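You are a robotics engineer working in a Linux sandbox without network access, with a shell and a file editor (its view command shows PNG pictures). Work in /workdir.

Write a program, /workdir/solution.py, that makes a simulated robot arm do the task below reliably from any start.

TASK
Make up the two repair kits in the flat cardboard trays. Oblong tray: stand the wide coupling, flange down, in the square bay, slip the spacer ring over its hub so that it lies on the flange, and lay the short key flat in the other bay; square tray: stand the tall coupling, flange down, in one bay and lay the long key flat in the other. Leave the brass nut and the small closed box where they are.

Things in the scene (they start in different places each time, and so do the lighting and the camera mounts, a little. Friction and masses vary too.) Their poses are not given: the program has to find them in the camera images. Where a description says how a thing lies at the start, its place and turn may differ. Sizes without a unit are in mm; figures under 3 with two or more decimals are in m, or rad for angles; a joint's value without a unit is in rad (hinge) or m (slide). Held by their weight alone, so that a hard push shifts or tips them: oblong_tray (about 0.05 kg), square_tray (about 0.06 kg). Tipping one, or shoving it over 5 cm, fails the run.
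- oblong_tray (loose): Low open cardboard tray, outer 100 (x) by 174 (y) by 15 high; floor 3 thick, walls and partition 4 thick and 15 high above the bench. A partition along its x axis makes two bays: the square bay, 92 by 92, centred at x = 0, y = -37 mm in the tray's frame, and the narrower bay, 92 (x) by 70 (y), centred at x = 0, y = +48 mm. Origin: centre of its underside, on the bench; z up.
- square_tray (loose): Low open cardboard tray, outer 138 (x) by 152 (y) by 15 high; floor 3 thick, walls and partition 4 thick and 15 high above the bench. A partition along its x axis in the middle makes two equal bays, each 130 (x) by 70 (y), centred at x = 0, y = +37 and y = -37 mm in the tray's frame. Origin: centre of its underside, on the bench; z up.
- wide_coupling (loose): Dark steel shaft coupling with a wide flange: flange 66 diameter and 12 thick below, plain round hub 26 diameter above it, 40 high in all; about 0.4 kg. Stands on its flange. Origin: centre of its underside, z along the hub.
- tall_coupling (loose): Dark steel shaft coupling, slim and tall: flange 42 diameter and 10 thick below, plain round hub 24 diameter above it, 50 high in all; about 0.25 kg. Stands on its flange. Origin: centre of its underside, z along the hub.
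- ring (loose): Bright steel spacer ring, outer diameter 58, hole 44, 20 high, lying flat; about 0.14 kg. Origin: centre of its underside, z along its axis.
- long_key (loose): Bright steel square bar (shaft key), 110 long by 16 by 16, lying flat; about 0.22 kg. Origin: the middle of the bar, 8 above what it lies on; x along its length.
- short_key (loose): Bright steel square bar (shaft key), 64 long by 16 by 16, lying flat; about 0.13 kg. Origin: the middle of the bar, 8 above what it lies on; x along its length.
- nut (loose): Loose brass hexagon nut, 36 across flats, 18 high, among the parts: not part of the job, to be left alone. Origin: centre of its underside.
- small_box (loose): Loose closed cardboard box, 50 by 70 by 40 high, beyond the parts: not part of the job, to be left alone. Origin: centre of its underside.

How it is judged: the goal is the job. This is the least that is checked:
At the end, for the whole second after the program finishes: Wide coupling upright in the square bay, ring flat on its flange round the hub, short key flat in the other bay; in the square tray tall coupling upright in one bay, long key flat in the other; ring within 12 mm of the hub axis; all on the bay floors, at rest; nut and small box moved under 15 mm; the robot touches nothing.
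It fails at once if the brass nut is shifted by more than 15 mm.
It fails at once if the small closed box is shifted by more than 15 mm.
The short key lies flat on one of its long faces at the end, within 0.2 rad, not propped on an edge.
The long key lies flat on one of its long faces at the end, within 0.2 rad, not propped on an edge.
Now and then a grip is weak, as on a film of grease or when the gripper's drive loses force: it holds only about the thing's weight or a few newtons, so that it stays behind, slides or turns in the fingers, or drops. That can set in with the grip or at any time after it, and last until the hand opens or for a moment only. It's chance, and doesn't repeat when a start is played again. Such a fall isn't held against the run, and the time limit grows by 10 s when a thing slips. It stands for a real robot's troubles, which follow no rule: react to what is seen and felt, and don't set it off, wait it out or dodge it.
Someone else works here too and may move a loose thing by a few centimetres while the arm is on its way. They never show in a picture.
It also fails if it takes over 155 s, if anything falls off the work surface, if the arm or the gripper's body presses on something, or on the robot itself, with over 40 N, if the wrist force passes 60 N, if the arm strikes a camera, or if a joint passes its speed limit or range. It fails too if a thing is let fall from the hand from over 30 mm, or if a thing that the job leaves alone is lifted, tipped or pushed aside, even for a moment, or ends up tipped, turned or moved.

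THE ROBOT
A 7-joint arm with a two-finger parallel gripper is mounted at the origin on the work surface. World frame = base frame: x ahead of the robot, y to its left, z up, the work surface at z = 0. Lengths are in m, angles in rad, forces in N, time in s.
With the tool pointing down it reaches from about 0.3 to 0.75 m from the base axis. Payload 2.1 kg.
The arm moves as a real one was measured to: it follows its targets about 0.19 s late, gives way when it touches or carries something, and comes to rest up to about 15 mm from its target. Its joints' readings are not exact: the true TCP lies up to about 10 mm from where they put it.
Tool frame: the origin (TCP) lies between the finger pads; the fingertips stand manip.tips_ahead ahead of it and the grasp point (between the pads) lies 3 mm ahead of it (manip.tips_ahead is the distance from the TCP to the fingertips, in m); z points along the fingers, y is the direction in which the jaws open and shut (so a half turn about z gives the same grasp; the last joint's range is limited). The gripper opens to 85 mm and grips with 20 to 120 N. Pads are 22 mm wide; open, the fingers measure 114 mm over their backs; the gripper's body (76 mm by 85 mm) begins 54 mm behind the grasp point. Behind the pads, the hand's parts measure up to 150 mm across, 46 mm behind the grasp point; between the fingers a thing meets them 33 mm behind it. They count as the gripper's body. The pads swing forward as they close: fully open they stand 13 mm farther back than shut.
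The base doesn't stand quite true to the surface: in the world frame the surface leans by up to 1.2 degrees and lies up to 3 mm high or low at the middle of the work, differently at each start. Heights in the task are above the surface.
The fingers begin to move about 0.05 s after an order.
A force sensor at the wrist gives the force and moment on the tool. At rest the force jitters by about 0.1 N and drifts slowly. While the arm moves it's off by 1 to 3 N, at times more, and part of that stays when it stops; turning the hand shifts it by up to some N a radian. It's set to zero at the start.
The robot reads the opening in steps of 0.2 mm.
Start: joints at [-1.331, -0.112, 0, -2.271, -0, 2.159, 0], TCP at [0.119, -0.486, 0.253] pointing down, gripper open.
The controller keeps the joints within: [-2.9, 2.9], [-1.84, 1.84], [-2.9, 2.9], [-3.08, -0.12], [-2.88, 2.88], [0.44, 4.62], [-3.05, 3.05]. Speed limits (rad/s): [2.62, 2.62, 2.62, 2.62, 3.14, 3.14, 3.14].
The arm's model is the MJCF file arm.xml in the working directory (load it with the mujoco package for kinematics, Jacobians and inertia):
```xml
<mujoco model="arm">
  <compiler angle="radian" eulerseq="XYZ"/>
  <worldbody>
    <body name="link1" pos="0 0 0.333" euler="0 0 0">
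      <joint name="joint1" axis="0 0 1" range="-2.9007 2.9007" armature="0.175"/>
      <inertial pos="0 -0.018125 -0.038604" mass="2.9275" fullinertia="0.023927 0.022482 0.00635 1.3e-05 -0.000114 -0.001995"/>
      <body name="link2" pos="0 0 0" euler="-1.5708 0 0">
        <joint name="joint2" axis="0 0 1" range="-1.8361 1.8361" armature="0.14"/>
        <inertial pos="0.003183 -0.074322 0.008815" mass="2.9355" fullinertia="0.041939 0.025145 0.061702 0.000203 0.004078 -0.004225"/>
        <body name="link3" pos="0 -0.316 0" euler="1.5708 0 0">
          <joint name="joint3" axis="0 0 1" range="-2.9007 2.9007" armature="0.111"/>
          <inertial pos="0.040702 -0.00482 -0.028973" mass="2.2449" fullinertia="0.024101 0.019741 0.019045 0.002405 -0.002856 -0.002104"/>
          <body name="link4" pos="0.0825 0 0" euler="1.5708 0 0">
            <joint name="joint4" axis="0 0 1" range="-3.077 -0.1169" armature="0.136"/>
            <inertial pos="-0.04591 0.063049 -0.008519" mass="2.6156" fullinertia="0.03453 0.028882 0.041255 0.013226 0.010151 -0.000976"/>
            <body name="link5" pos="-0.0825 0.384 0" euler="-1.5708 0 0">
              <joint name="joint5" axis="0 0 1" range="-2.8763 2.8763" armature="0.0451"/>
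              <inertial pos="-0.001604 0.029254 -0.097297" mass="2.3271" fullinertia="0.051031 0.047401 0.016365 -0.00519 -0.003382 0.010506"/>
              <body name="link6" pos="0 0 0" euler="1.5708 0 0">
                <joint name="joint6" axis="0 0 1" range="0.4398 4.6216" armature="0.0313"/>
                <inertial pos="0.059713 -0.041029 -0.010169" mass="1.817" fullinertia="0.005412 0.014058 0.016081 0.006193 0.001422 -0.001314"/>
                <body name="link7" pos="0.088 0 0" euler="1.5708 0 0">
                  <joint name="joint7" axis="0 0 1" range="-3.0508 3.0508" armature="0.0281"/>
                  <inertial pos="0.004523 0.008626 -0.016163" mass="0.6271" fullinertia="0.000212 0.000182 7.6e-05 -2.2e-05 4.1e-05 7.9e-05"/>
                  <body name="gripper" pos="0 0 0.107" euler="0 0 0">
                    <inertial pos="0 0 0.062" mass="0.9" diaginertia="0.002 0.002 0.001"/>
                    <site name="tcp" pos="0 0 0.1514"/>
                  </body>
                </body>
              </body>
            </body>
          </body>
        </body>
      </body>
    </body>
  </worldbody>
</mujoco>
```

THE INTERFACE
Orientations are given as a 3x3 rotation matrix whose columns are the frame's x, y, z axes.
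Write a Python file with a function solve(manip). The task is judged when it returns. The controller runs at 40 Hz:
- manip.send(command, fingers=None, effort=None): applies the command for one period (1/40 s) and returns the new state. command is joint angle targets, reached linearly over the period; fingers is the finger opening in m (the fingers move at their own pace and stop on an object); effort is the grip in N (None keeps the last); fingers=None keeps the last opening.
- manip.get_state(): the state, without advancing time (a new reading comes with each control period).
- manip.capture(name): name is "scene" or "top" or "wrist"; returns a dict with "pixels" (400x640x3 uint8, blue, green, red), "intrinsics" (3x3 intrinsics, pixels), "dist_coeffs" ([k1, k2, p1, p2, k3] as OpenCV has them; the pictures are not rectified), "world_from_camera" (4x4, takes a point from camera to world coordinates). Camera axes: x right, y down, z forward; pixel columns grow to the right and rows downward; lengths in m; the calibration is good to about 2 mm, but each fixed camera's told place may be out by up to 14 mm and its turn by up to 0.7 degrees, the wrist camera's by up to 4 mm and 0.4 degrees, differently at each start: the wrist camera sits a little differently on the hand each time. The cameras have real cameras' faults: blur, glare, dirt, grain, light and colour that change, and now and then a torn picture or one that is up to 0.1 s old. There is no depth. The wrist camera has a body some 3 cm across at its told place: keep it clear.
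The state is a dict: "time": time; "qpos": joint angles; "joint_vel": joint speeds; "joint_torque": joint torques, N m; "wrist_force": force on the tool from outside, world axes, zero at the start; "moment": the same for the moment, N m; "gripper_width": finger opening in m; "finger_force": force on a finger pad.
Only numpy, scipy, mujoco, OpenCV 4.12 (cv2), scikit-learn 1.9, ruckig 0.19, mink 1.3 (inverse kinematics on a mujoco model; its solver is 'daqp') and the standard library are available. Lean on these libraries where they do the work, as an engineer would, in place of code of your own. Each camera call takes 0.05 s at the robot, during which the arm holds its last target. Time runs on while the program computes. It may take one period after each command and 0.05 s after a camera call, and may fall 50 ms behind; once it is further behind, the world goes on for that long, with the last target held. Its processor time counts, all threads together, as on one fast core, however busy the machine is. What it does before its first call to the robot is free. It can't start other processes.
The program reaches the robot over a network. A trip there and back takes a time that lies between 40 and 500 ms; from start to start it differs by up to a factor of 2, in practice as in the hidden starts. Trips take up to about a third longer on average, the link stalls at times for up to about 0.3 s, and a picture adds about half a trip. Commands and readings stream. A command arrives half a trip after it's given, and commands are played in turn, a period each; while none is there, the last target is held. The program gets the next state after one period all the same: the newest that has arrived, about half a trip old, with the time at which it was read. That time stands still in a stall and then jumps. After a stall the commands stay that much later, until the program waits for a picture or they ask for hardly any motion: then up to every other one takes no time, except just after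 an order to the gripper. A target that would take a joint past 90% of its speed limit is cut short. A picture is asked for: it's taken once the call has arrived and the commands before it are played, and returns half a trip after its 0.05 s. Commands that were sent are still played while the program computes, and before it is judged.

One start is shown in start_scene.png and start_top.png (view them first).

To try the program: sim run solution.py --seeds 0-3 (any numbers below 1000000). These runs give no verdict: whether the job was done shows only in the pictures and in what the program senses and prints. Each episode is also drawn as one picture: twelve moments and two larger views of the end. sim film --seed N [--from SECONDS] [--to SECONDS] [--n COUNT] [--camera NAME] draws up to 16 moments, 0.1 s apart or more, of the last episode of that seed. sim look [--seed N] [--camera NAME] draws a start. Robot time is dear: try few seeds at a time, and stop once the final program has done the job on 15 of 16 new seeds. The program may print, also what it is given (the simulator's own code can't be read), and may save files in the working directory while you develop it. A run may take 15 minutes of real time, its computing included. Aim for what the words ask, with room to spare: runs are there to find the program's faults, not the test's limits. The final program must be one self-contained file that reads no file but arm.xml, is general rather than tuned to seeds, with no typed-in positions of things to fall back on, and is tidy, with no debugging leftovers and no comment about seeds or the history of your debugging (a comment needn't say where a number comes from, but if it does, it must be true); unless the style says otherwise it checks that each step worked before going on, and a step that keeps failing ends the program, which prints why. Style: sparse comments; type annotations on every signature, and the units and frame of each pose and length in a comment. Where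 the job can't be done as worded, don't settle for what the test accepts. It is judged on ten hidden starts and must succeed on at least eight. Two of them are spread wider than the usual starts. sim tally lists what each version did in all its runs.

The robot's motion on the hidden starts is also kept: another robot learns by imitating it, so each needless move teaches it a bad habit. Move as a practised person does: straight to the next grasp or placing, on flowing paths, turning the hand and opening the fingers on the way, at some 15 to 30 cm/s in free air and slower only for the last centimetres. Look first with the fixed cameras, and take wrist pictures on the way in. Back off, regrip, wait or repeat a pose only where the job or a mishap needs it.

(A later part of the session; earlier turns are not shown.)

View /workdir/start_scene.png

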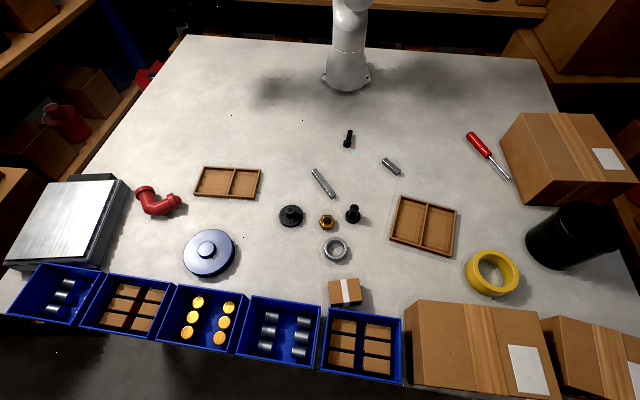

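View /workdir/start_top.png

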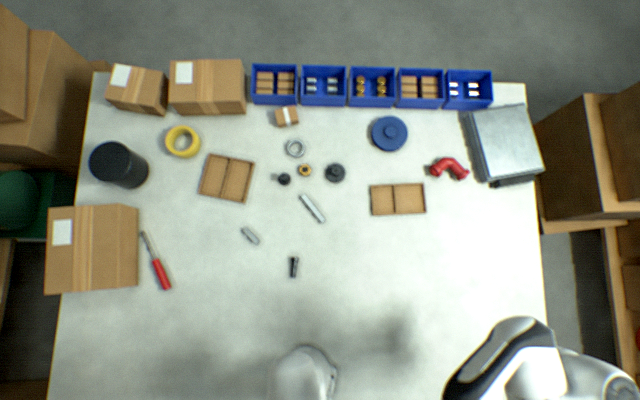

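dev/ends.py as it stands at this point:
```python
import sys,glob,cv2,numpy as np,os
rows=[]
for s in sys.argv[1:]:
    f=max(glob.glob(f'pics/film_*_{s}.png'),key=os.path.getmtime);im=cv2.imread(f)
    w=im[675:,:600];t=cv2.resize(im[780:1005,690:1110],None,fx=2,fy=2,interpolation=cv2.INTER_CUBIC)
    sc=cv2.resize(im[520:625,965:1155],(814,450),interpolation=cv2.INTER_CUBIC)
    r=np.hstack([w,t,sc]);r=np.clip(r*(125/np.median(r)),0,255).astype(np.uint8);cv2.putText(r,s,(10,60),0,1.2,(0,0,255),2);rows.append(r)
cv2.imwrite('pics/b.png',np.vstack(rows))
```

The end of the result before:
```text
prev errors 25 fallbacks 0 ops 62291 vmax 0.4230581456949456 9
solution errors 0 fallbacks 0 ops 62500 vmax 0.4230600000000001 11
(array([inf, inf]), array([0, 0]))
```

```bash
cd /workdir && md5sum solution.py; sim run solution.py --seeds 400-403 | grep -v drawn; python dev/ends.py 400 401 402 403
```

View /workdir/pics/b.png

```text
b322059641927c574d75cc6727f0d08d  solution.py
seed 400: ran (43.08 s, 1.22 s of it while the program computed)
  peaks (forces smoothed over 0.04 s; joint_speed as a share of its limit): {'wrist_N': 14.59, 'joint_speed': 0.32}
  printed:
    Mishap: the tall coupling slipped out.
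    Both kits are made up.
seed 401: ran (38.54 s, 0.97 s of it while the program computed)
  peaks (forces smoothed over 0.04 s; joint_speed as a share of its limit): {'wrist_N': 10.13, 'joint_speed': 0.46}; upsets: ['wide_coupling was moved 19 mm at 3.5 s']
  printed:
    Both kits are made up.
seed 402: ran (42.45 s, 0.91 s of it while the program computed)
  peaks (forces smoothed over 0.04 s; joint_speed as a share of its limit): {'wrist_N': 10.48, 'joint_speed': 0.4}; upsets: ['wide_coupling was moved 20 mm at 3.8 s']
  printed:
    Both kits are made up.
seed 403: ran (38.25 s, 0.98 s of it while the program computed)
  peaks (forces smoothed over 0.04 s; joint_speed as a share of its limit): {'wrist_N': 12.85, 'joint_speed': 0.31}; upsets: ['wide_coupling was moved 28 mm at 3.7 s']
  printed:
    Both kits are made up.
4 run
```

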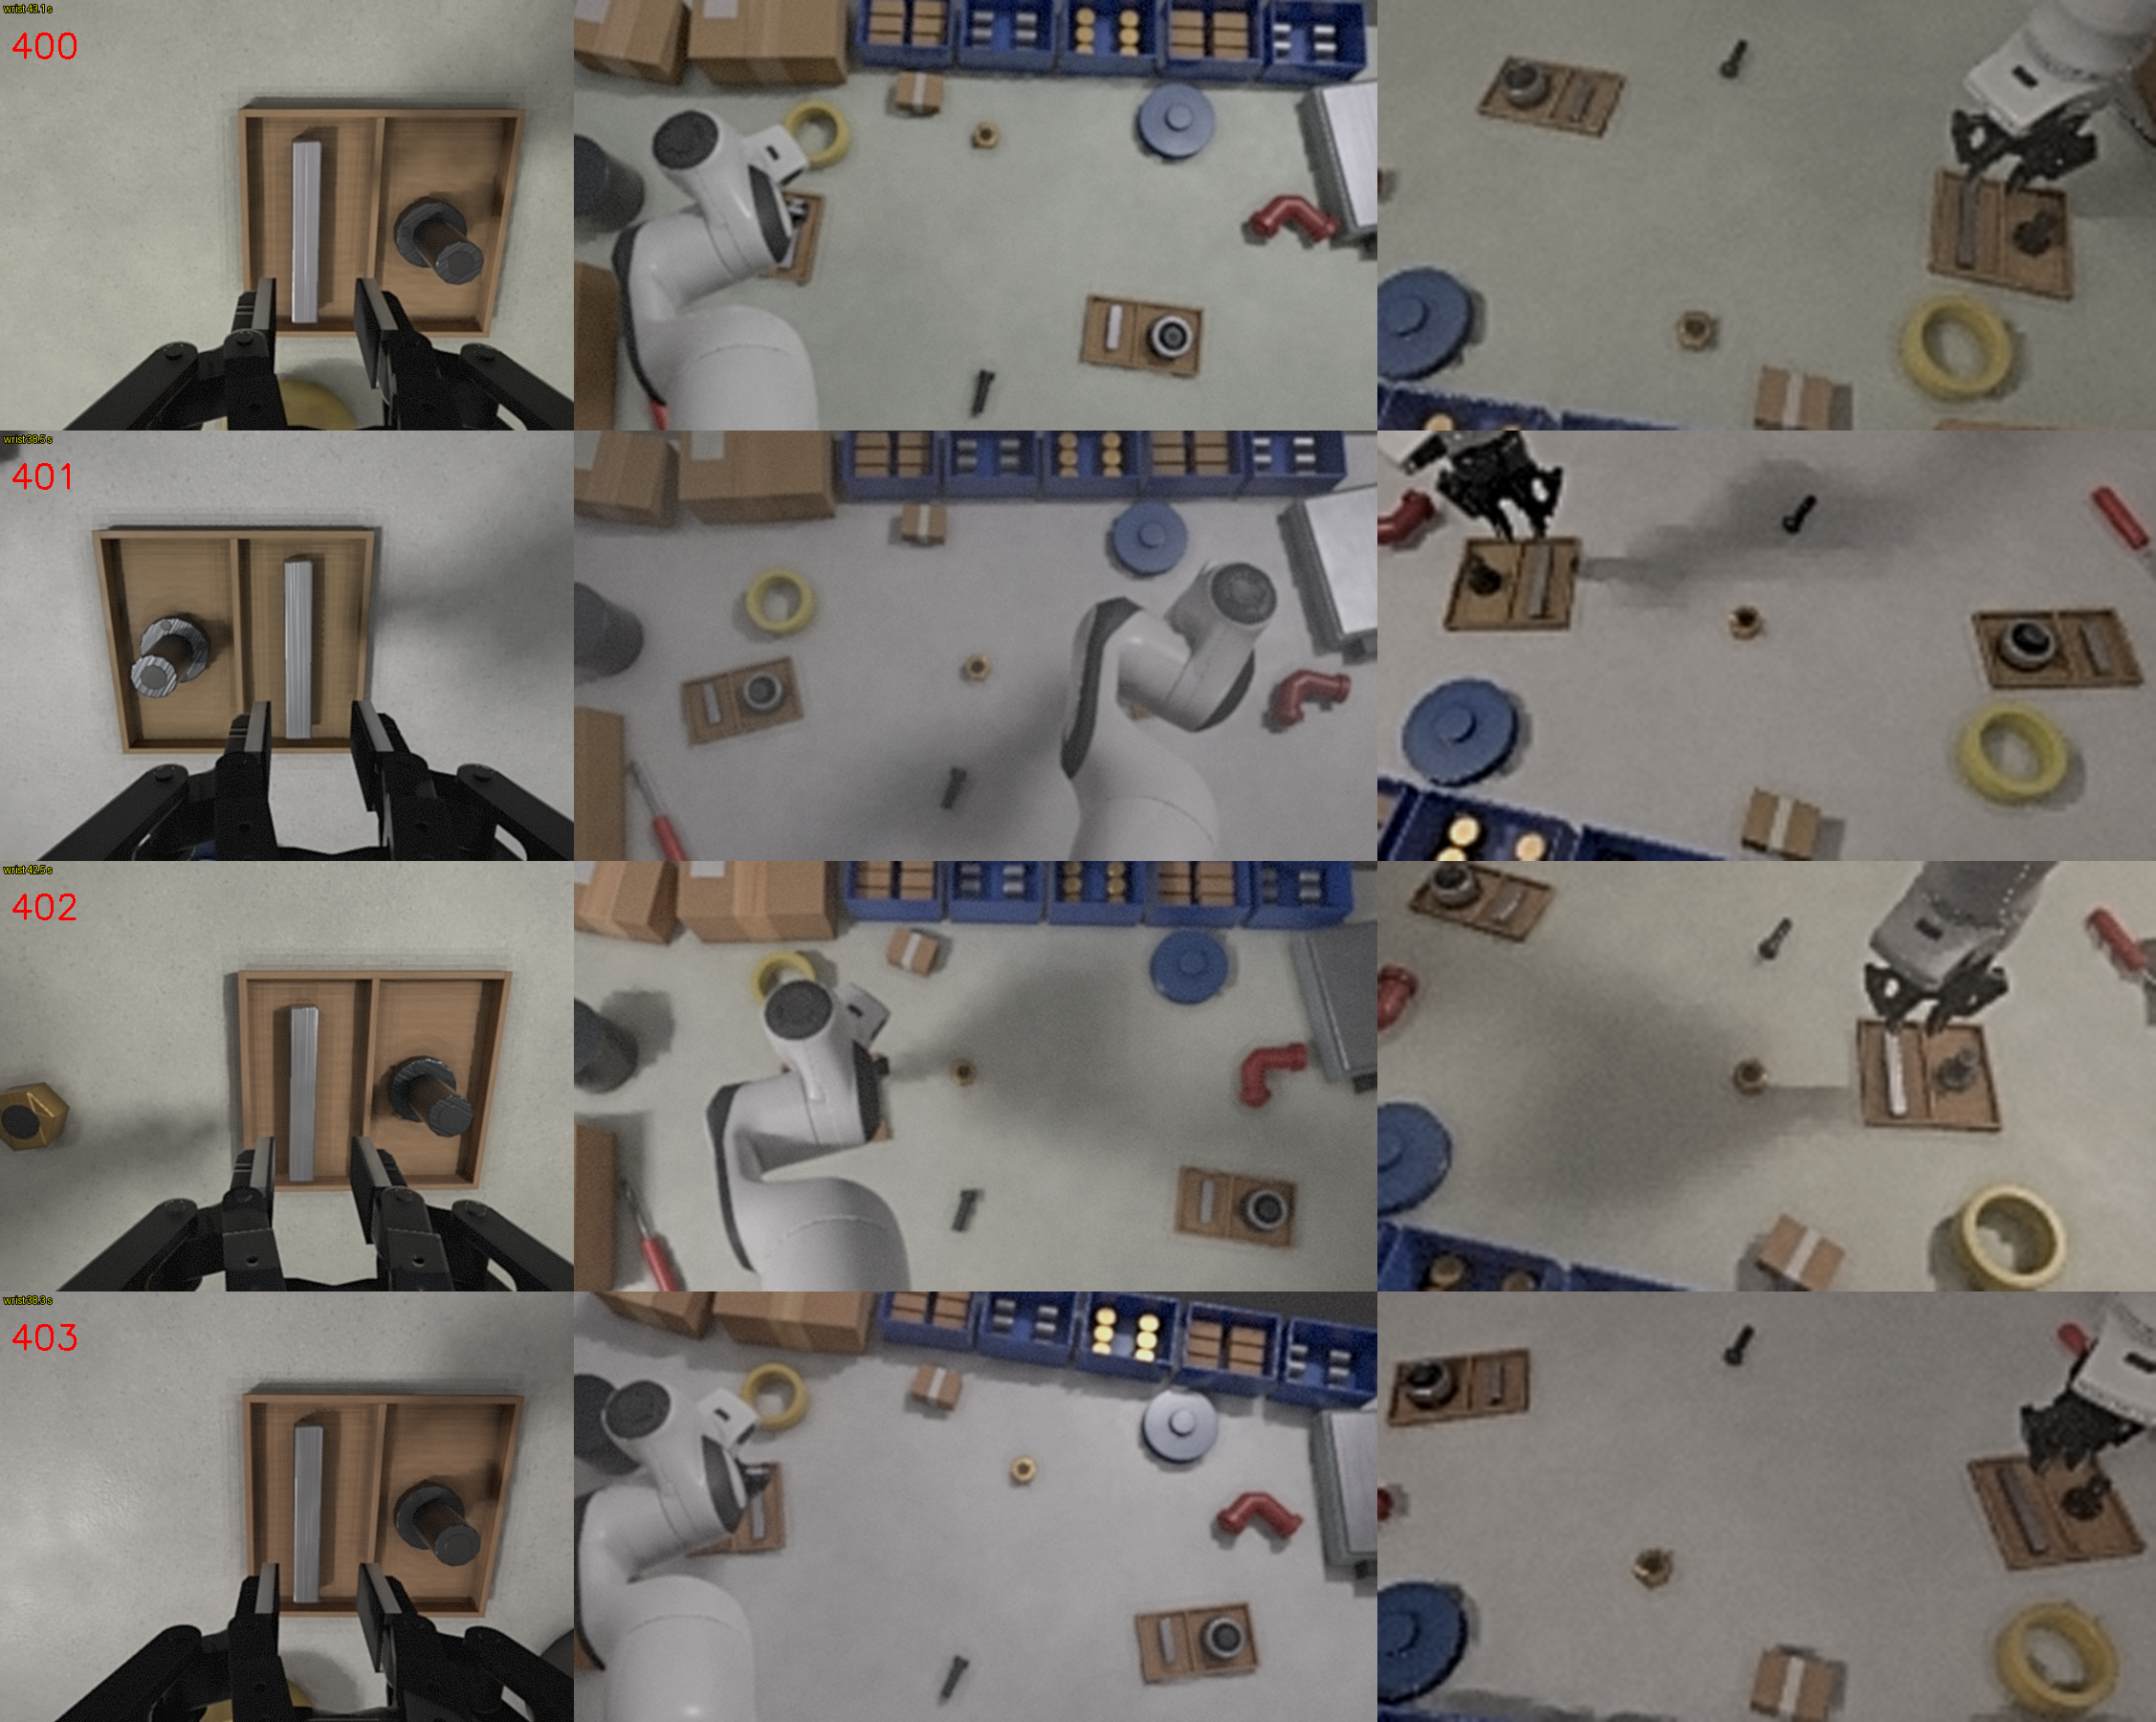

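```bash
cd /workdir && sim run solution.py --seeds 404-407 | grep -v drawn; python dev/ends.py 404 405 406 407
```

View /workdir/pics/b.png

```text
seed 404: ran (40.75 s, 1.11 s of it while the program computed)
  peaks (forces smoothed over 0.04 s; joint_speed as a share of its limit): {'wrist_N': 10.97, 'joint_speed': 0.35}; upsets: ['wide_coupling was moved 27 mm at 3.6 s']
  printed:
    Mishap: the long key slipped out.
    Both kits are made up.
seed 405: ran (39.0 s, 1.13 s of it while the program computed)
  peaks (forces smoothed over 0.04 s; joint_speed as a share of its limit): {'wrist_N': 10.12, 'joint_speed': 0.33}
  printed:
    Both kits are made up.
seed 406: ran (40.58 s, 1.12 s of it while the program computed)
  peaks (forces smoothed over 0.04 s; joint_speed as a share of its limit): {'wrist_N': 12.08, 'joint_speed': 0.33}
  printed:
    Mishap: the wide coupling slipped out.
    Both kits are made up.
seed 407: ran (43.98 s, 1.05 s of it while the program computed)
  peaks (forces smoothed over 0.04 s; joint_speed as a share of its limit): {'wrist_N': 16.04, 'joint_speed': 0.44}
  printed:
    Both kits are made up.
4 run
```

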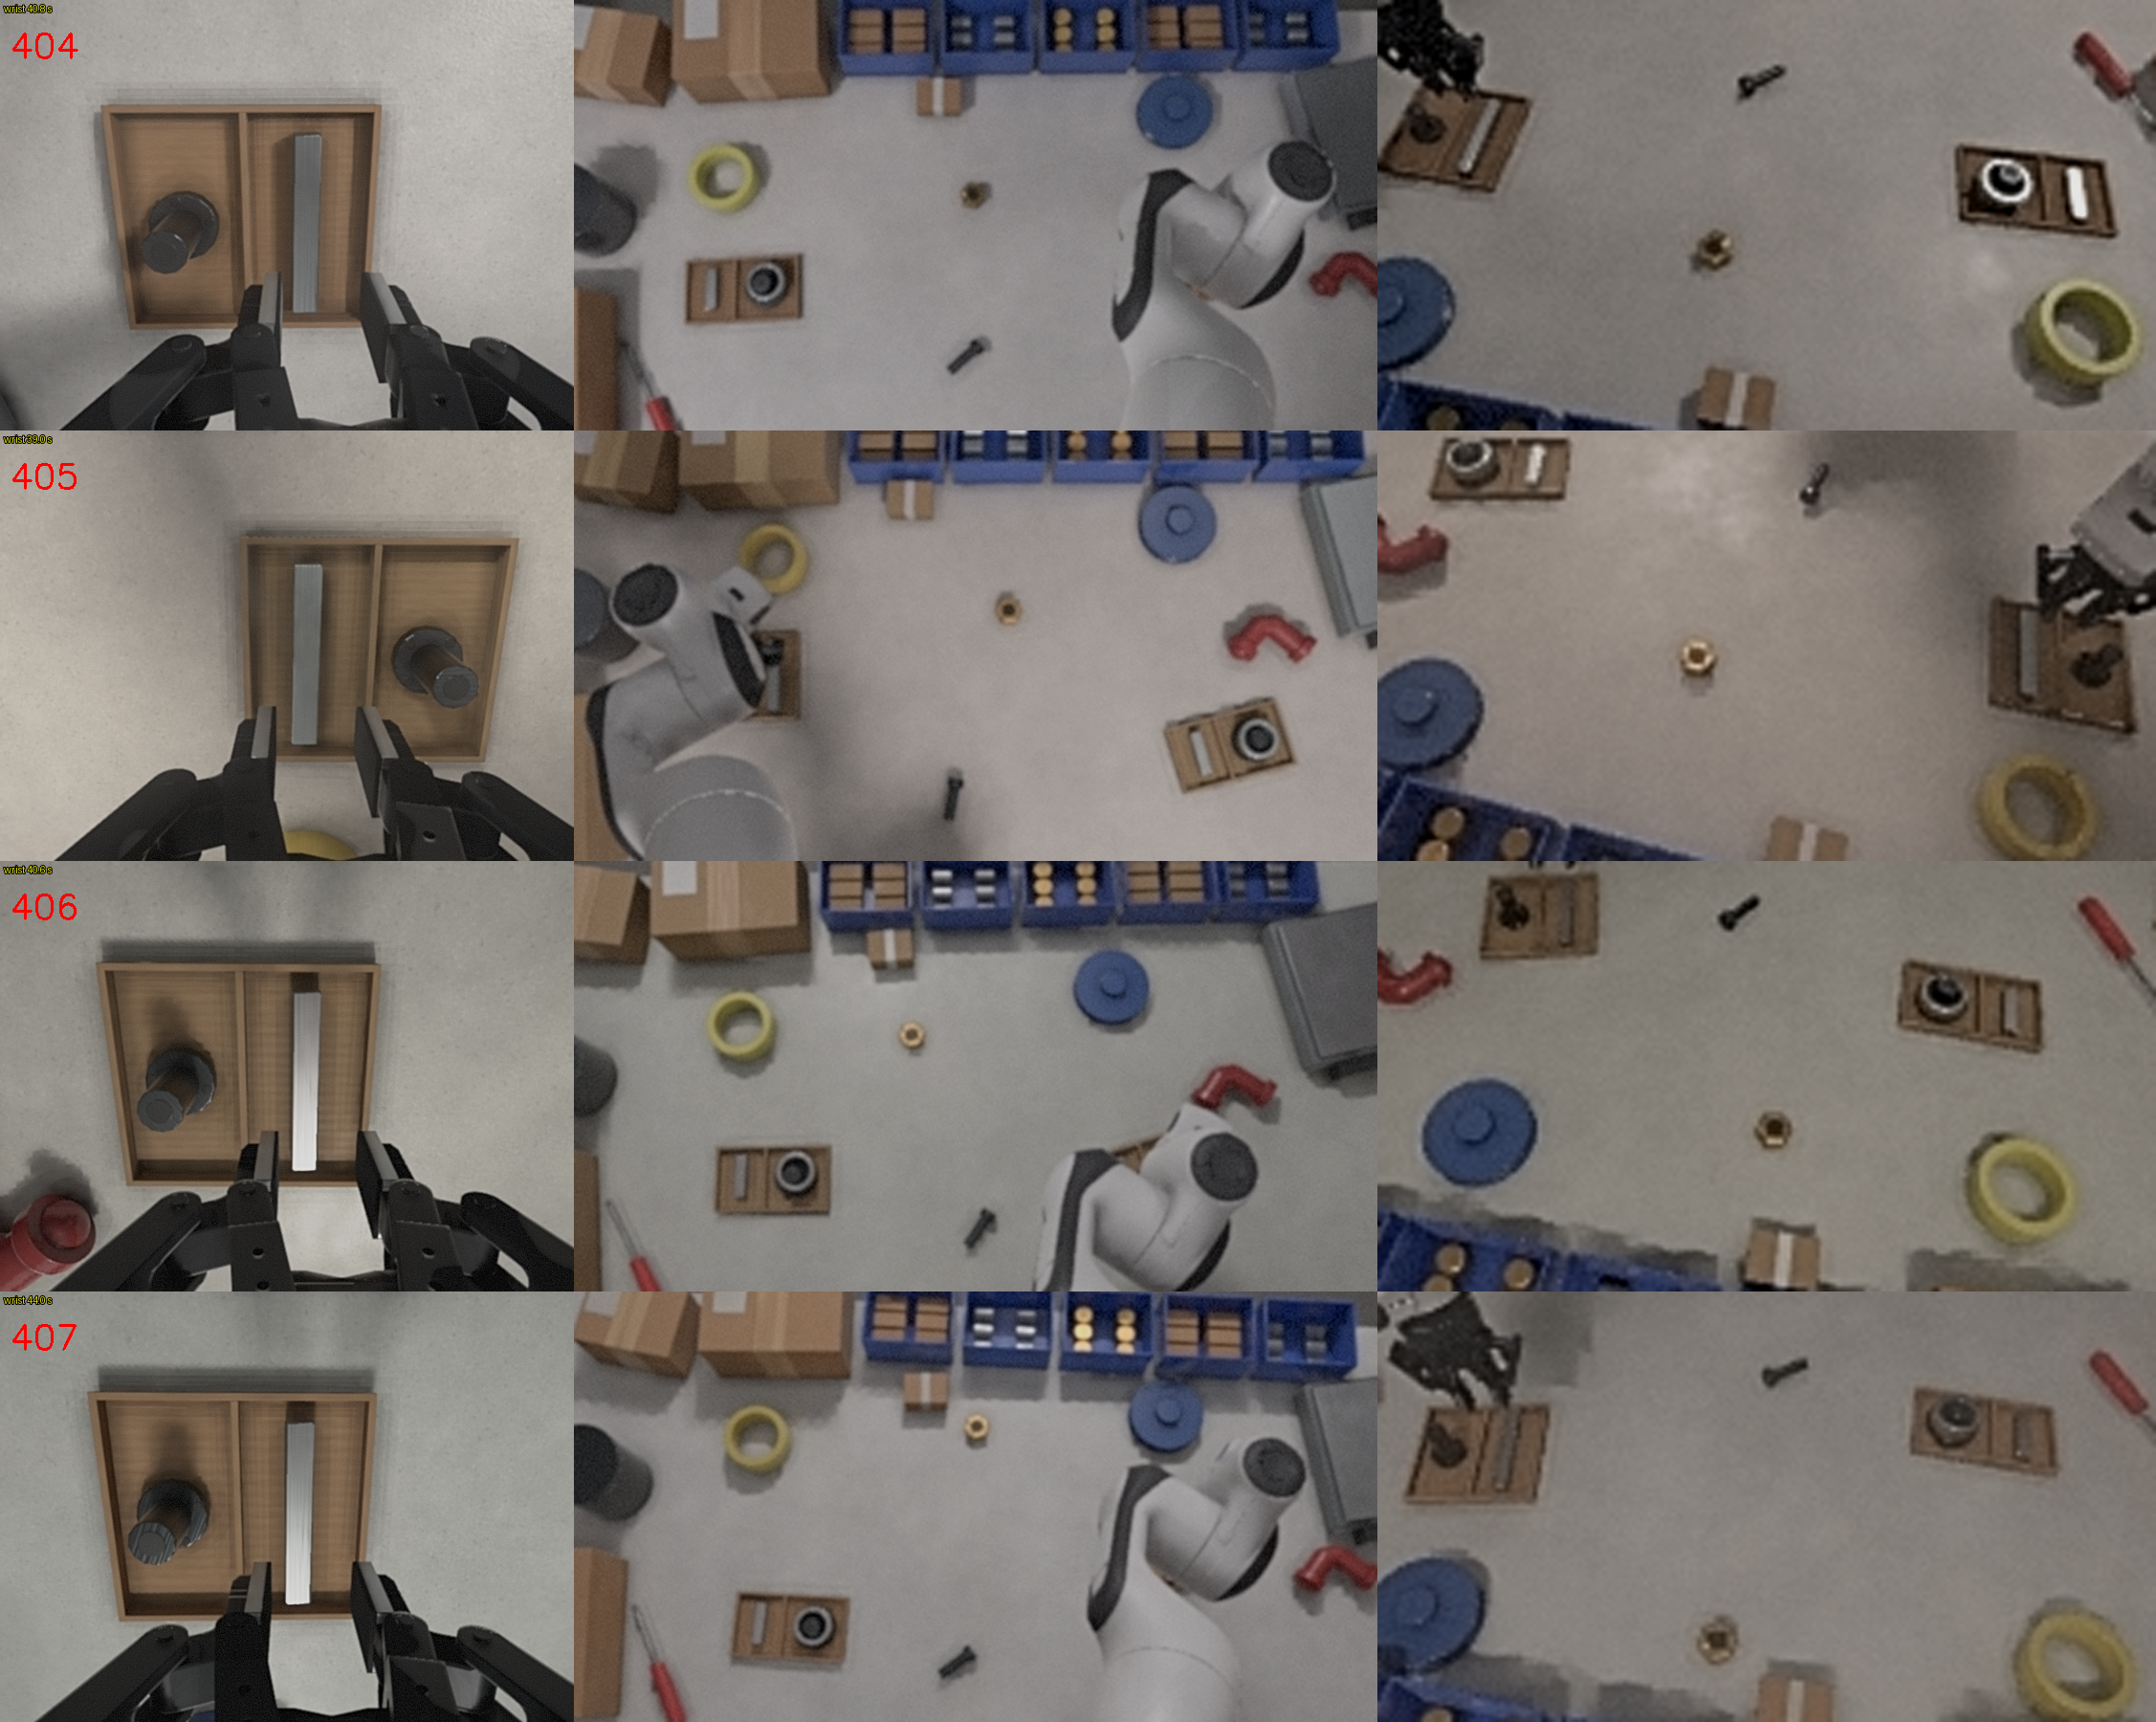

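```bash
cd /workdir && sim run solution.py --seeds 408-411 | grep -v drawn; python dev/ends.py 408 409 410 411
```

View /workdir/pics/b.png

```text
seed 408: ran (37.06 s, 0.86 s of it while the program computed)
  peaks (forces smoothed over 0.04 s; joint_speed as a share of its limit): {'wrist_N': 12.57, 'joint_speed': 0.38}; upsets: ['wide_coupling was moved 26 mm at 3.2 s']
  printed:
    Both kits are made up.
seed 409: ran (36.24 s, 1.03 s of it while the program computed)
  peaks (forces smoothed over 0.04 s; joint_speed as a share of its limit): {'wrist_N': 12.09, 'joint_speed': 0.38}
  printed:
    Both kits are made up.
seed 410: ran (43.5 s, 0.84 s of it while the program computed)
  peaks (forces smoothed over 0.04 s; joint_speed as a share of its limit): {'wrist_N': 13.9, 'joint_speed': 0.51}
  printed:
    Mishap: the wide coupling slipped out.
    Mishap: the wide coupling slipped out.
    Both kits are made up.
seed 411: ran (39.25 s, 1.09 s of it while the program computed)
  peaks (forces smoothed over 0.04 s; joint_speed as a share of its limit): {'wrist_N': 11.47, 'joint_speed': 0.5}; upsets: ['wide_coupling was moved 29 mm at 3.7 s']
  printed:
    Both kits are made up.
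4 run
```

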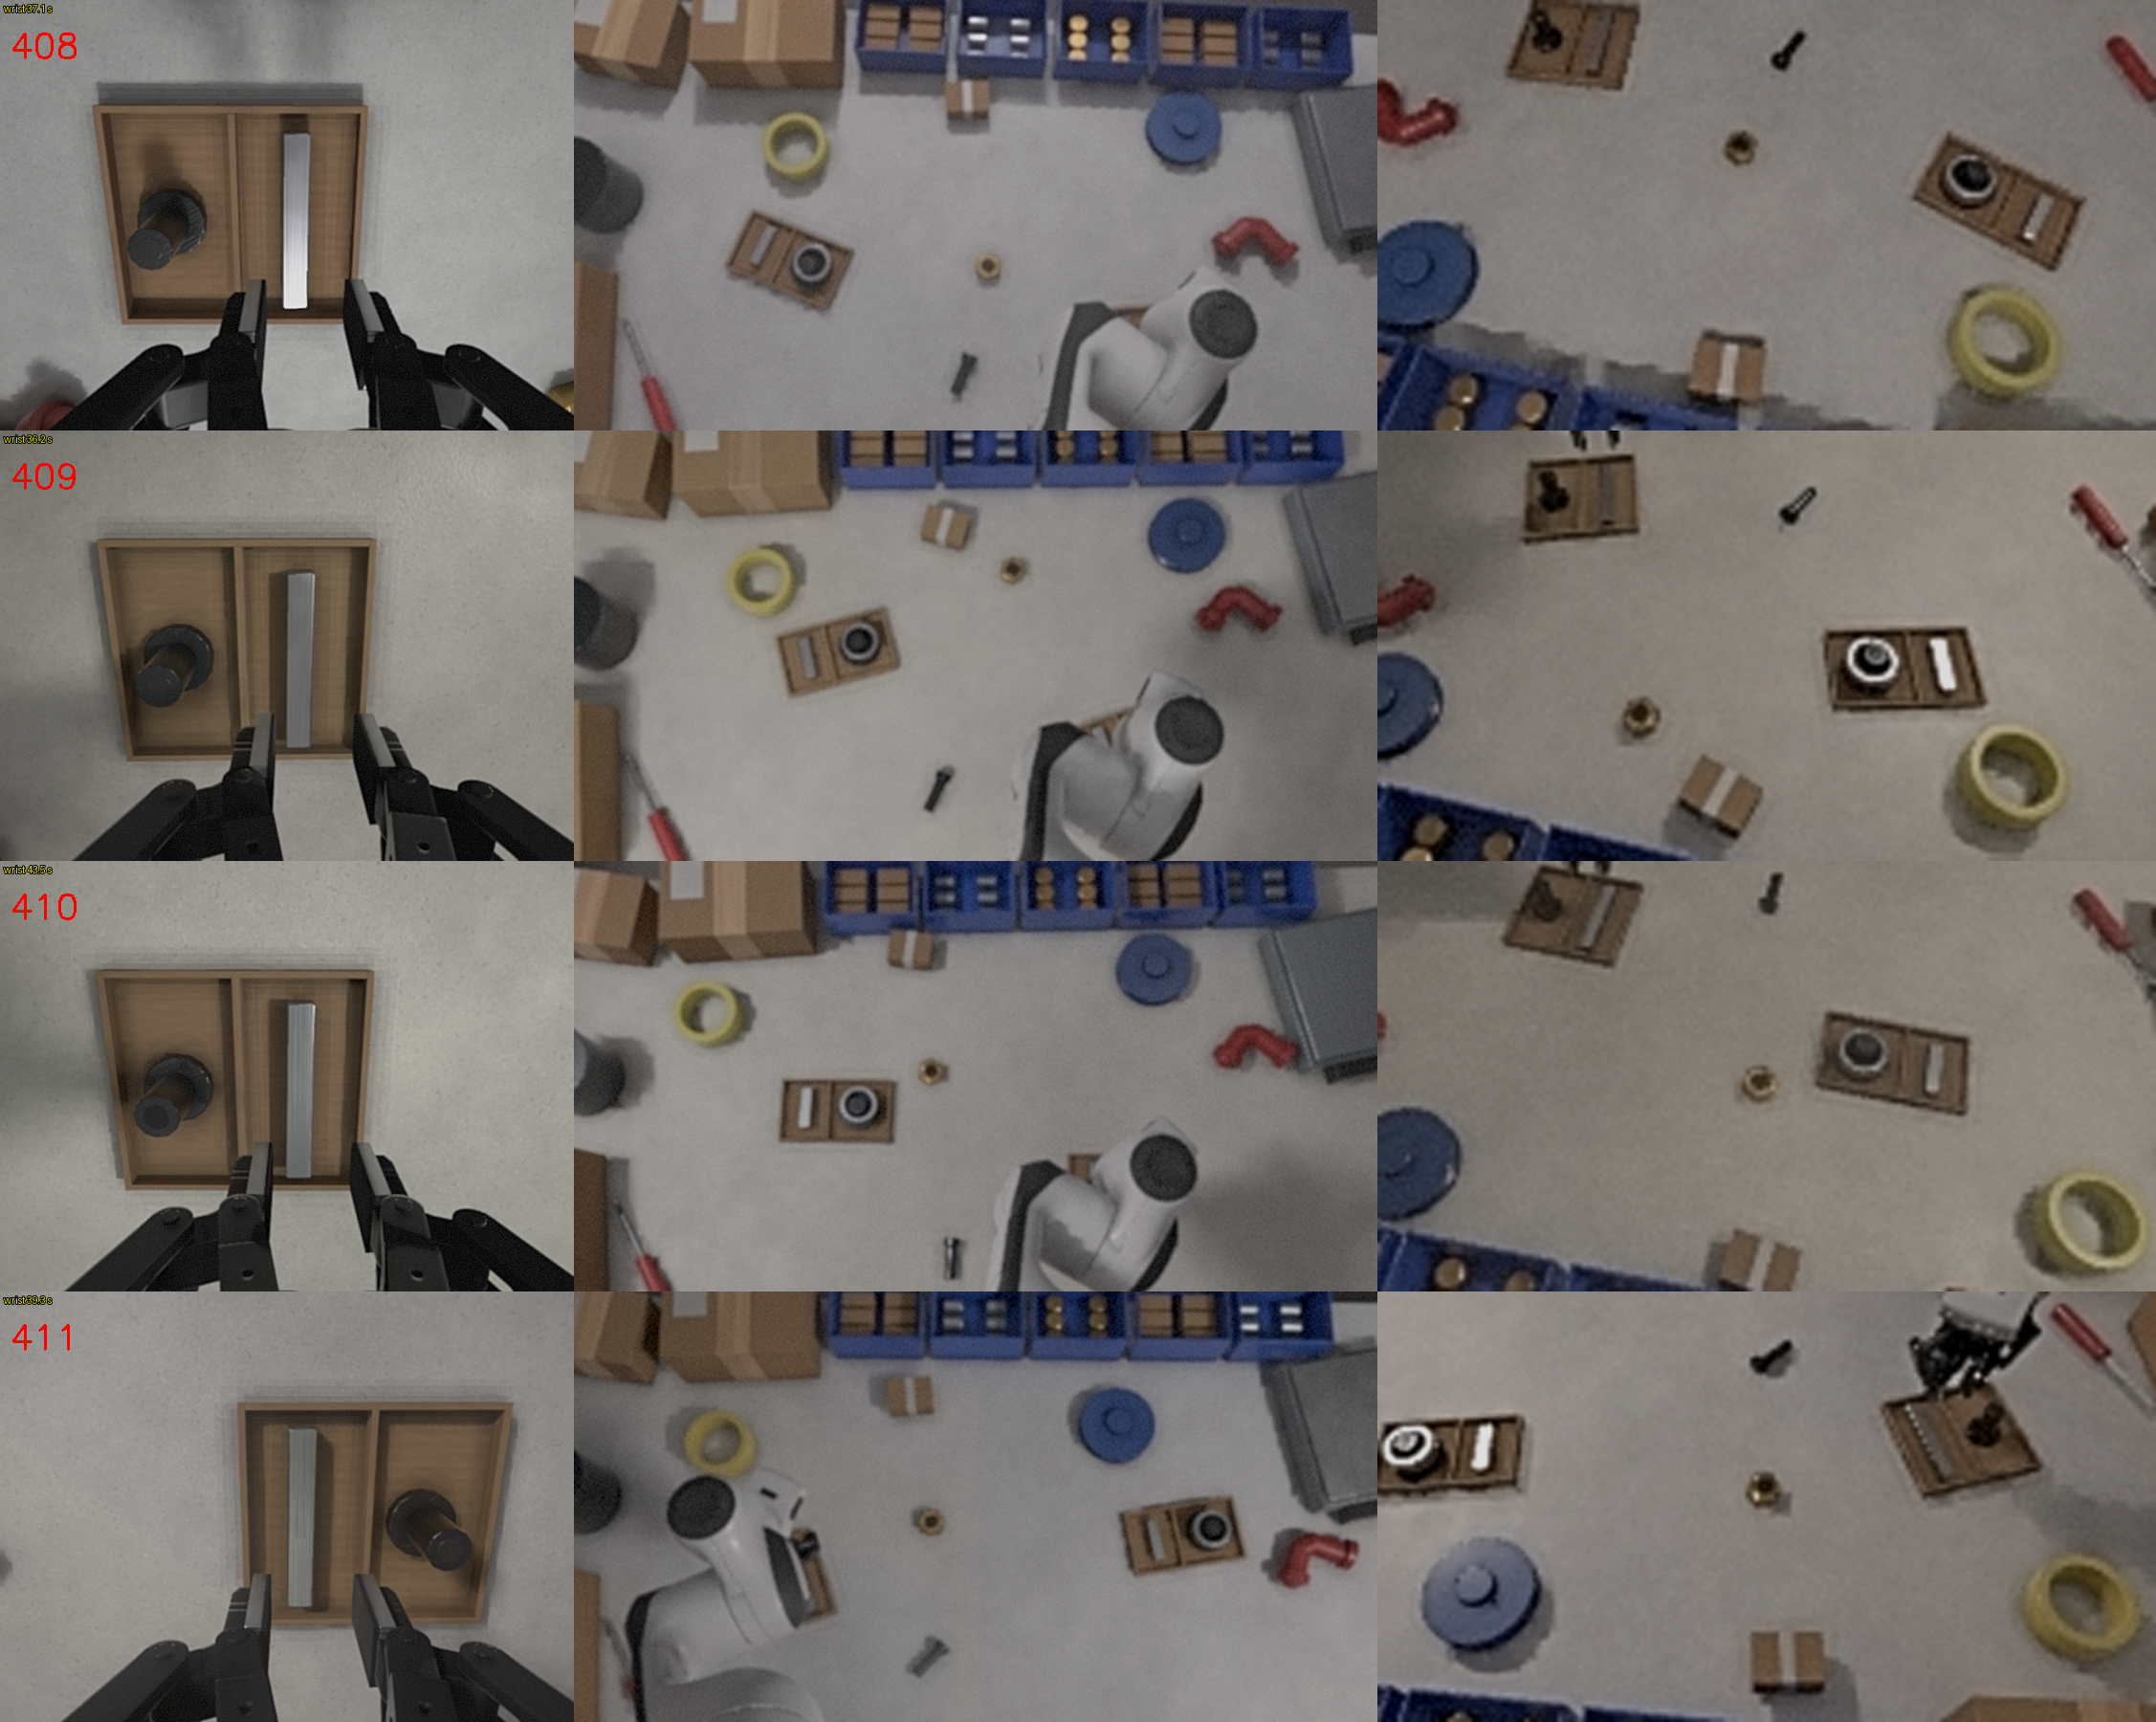

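```bash
cd /workdir && sim run solution.py --seeds 412-415 | grep -v drawn; python dev/ends.py 412 413 414 415; sim tally | tail -8; md5sum solution.py
```

View /workdir/pics/b.png

```text
seed 412: ran (37.7 s, 0.97 s of it while the program computed)
  peaks (forces smoothed over 0.04 s; joint_speed as a share of its limit): {'wrist_N': 12.72, 'joint_speed': 0.57}
  printed:
    Both kits are made up.
seed 413: ran (39.66 s, 1.02 s of it while the program computed)
  peaks (forces smoothed over 0.04 s; joint_speed as a share of its limit): {'wrist_N': 11.52, 'joint_speed': 0.54}; upsets: ['wide_coupling was moved 29 mm at 3.9 s']
  printed:
    Both kits are made up.
seed 414: ran (39.33 s, 1.22 s of it while the program computed)
  peaks (forces smoothed over 0.04 s; joint_speed as a share of its limit): {'wrist_N': 8.91, 'joint_speed': 0.27}
  printed:
    Both kits are made up.
seed 415: ran (38.96 s, 1.04 s of it while the program computed)
  peaks (forces smoothed over 0.04 s; joint_speed as a share of its limit): {'wrist_N': 10.58, 'joint_speed': 0.54}
  printed:
    Both kits are made up.
4 run
version 9, dev/dbg.py: 4 runs, on seeds 9-12; peak wrist force 15 N, highest fall 82 mm, largest shift of a thing to be left alone 8 mm
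version 10, dev/dbg.py: 6 runs, on seeds 9-14; peak wrist force 39 N, highest fall 46 mm, largest shift of a thing to be left alone 0 mm
version 11, dev/dbg.py: 3 runs, on seeds 12-14; peak wrist force 13 N, highest fall 50 mm, largest shift of a thing to be left alone 0 mm
version 12, solution.py: 12 runs, on seeds 100-111; peak wrist force 43 N, highest fall 1 mm, largest shift of a thing to be left alone 0 mm
version 13, dev/dbg.py: 1 runs, on seeds 103; peak wrist force 10 N, highest fall 0 mm, largest shift of a thing to be left alone 0 mm
version 14, dev/dbg.py: 1 runs, on seeds 110; peak wrist force 6 N, highest fall 0 mm, largest shift of a thing to be left alone 0 mm
version 15, solution.py: 4 runs, on seeds 110,300-302; peak wrist force 16 N, highest fall 0 mm, largest shift of a thing to be left alone 0 mm
version 16, solution.py as it stands: 16 runs, on seeds 400-415; peak wrist force 16 N, highest fall 0 mm, largest shift of a thing to be left alone 0 mm
b322059641927c574d75cc6727f0d08d  solution.py
```

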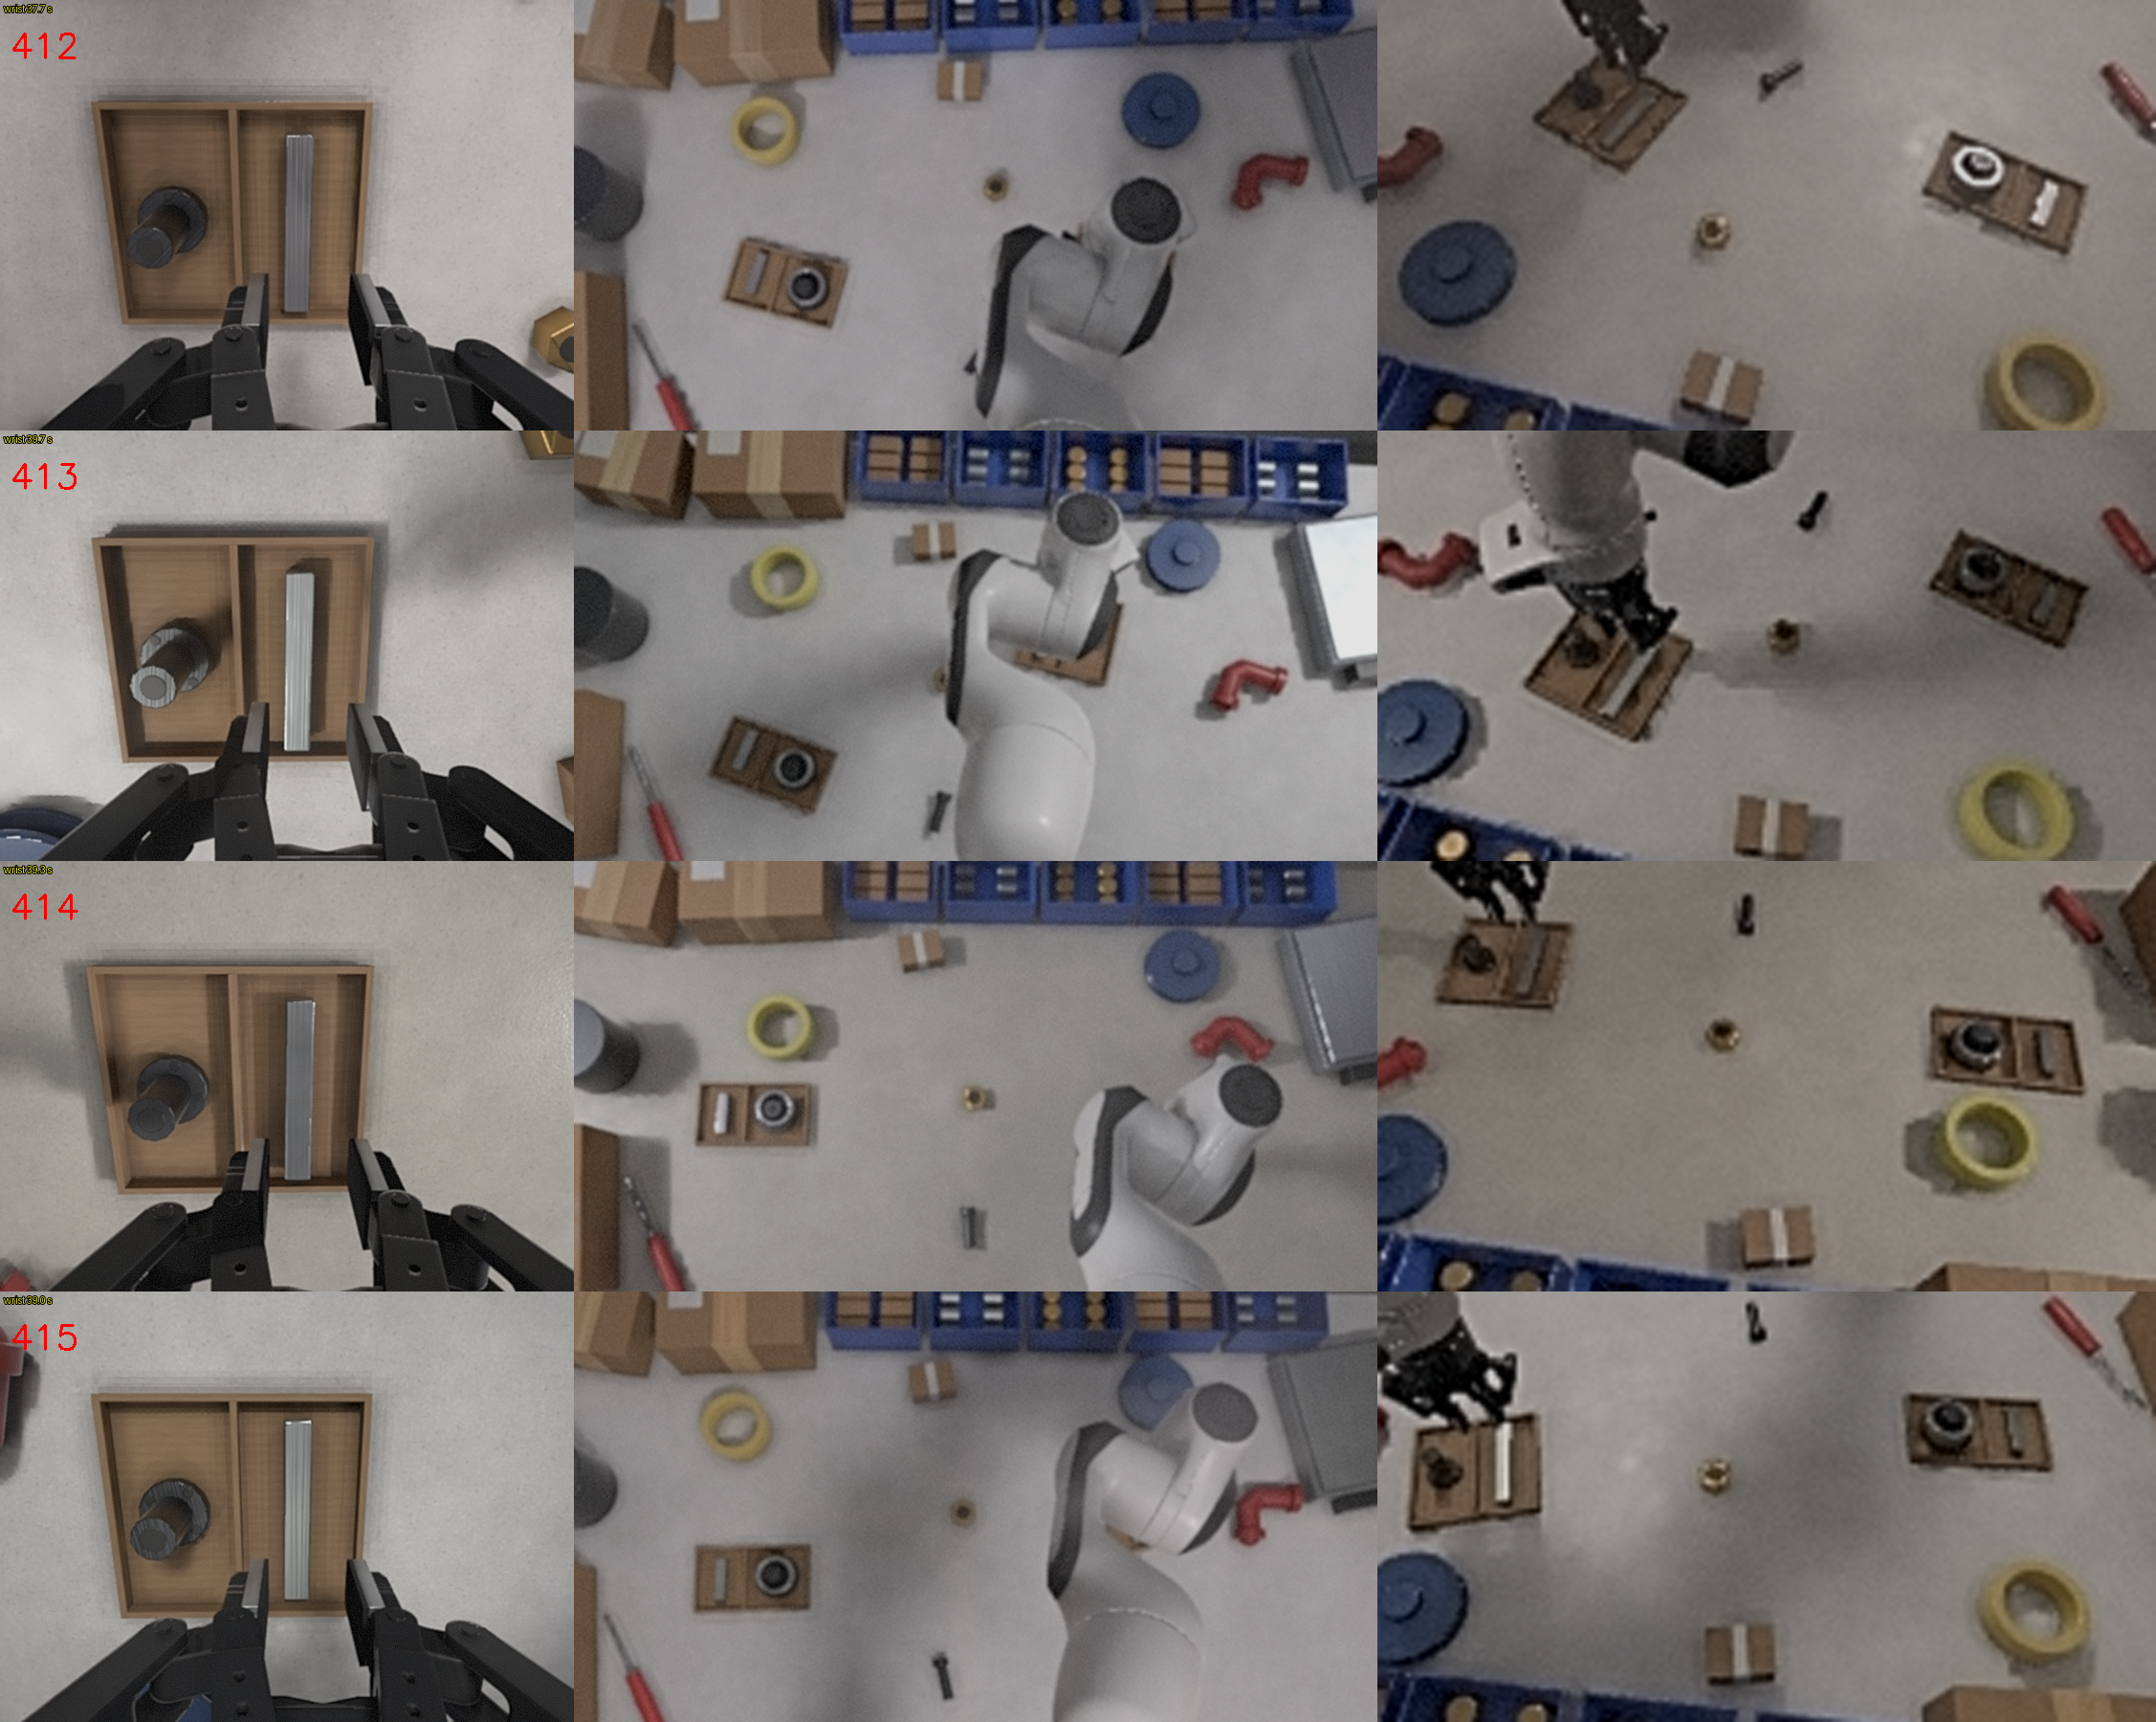

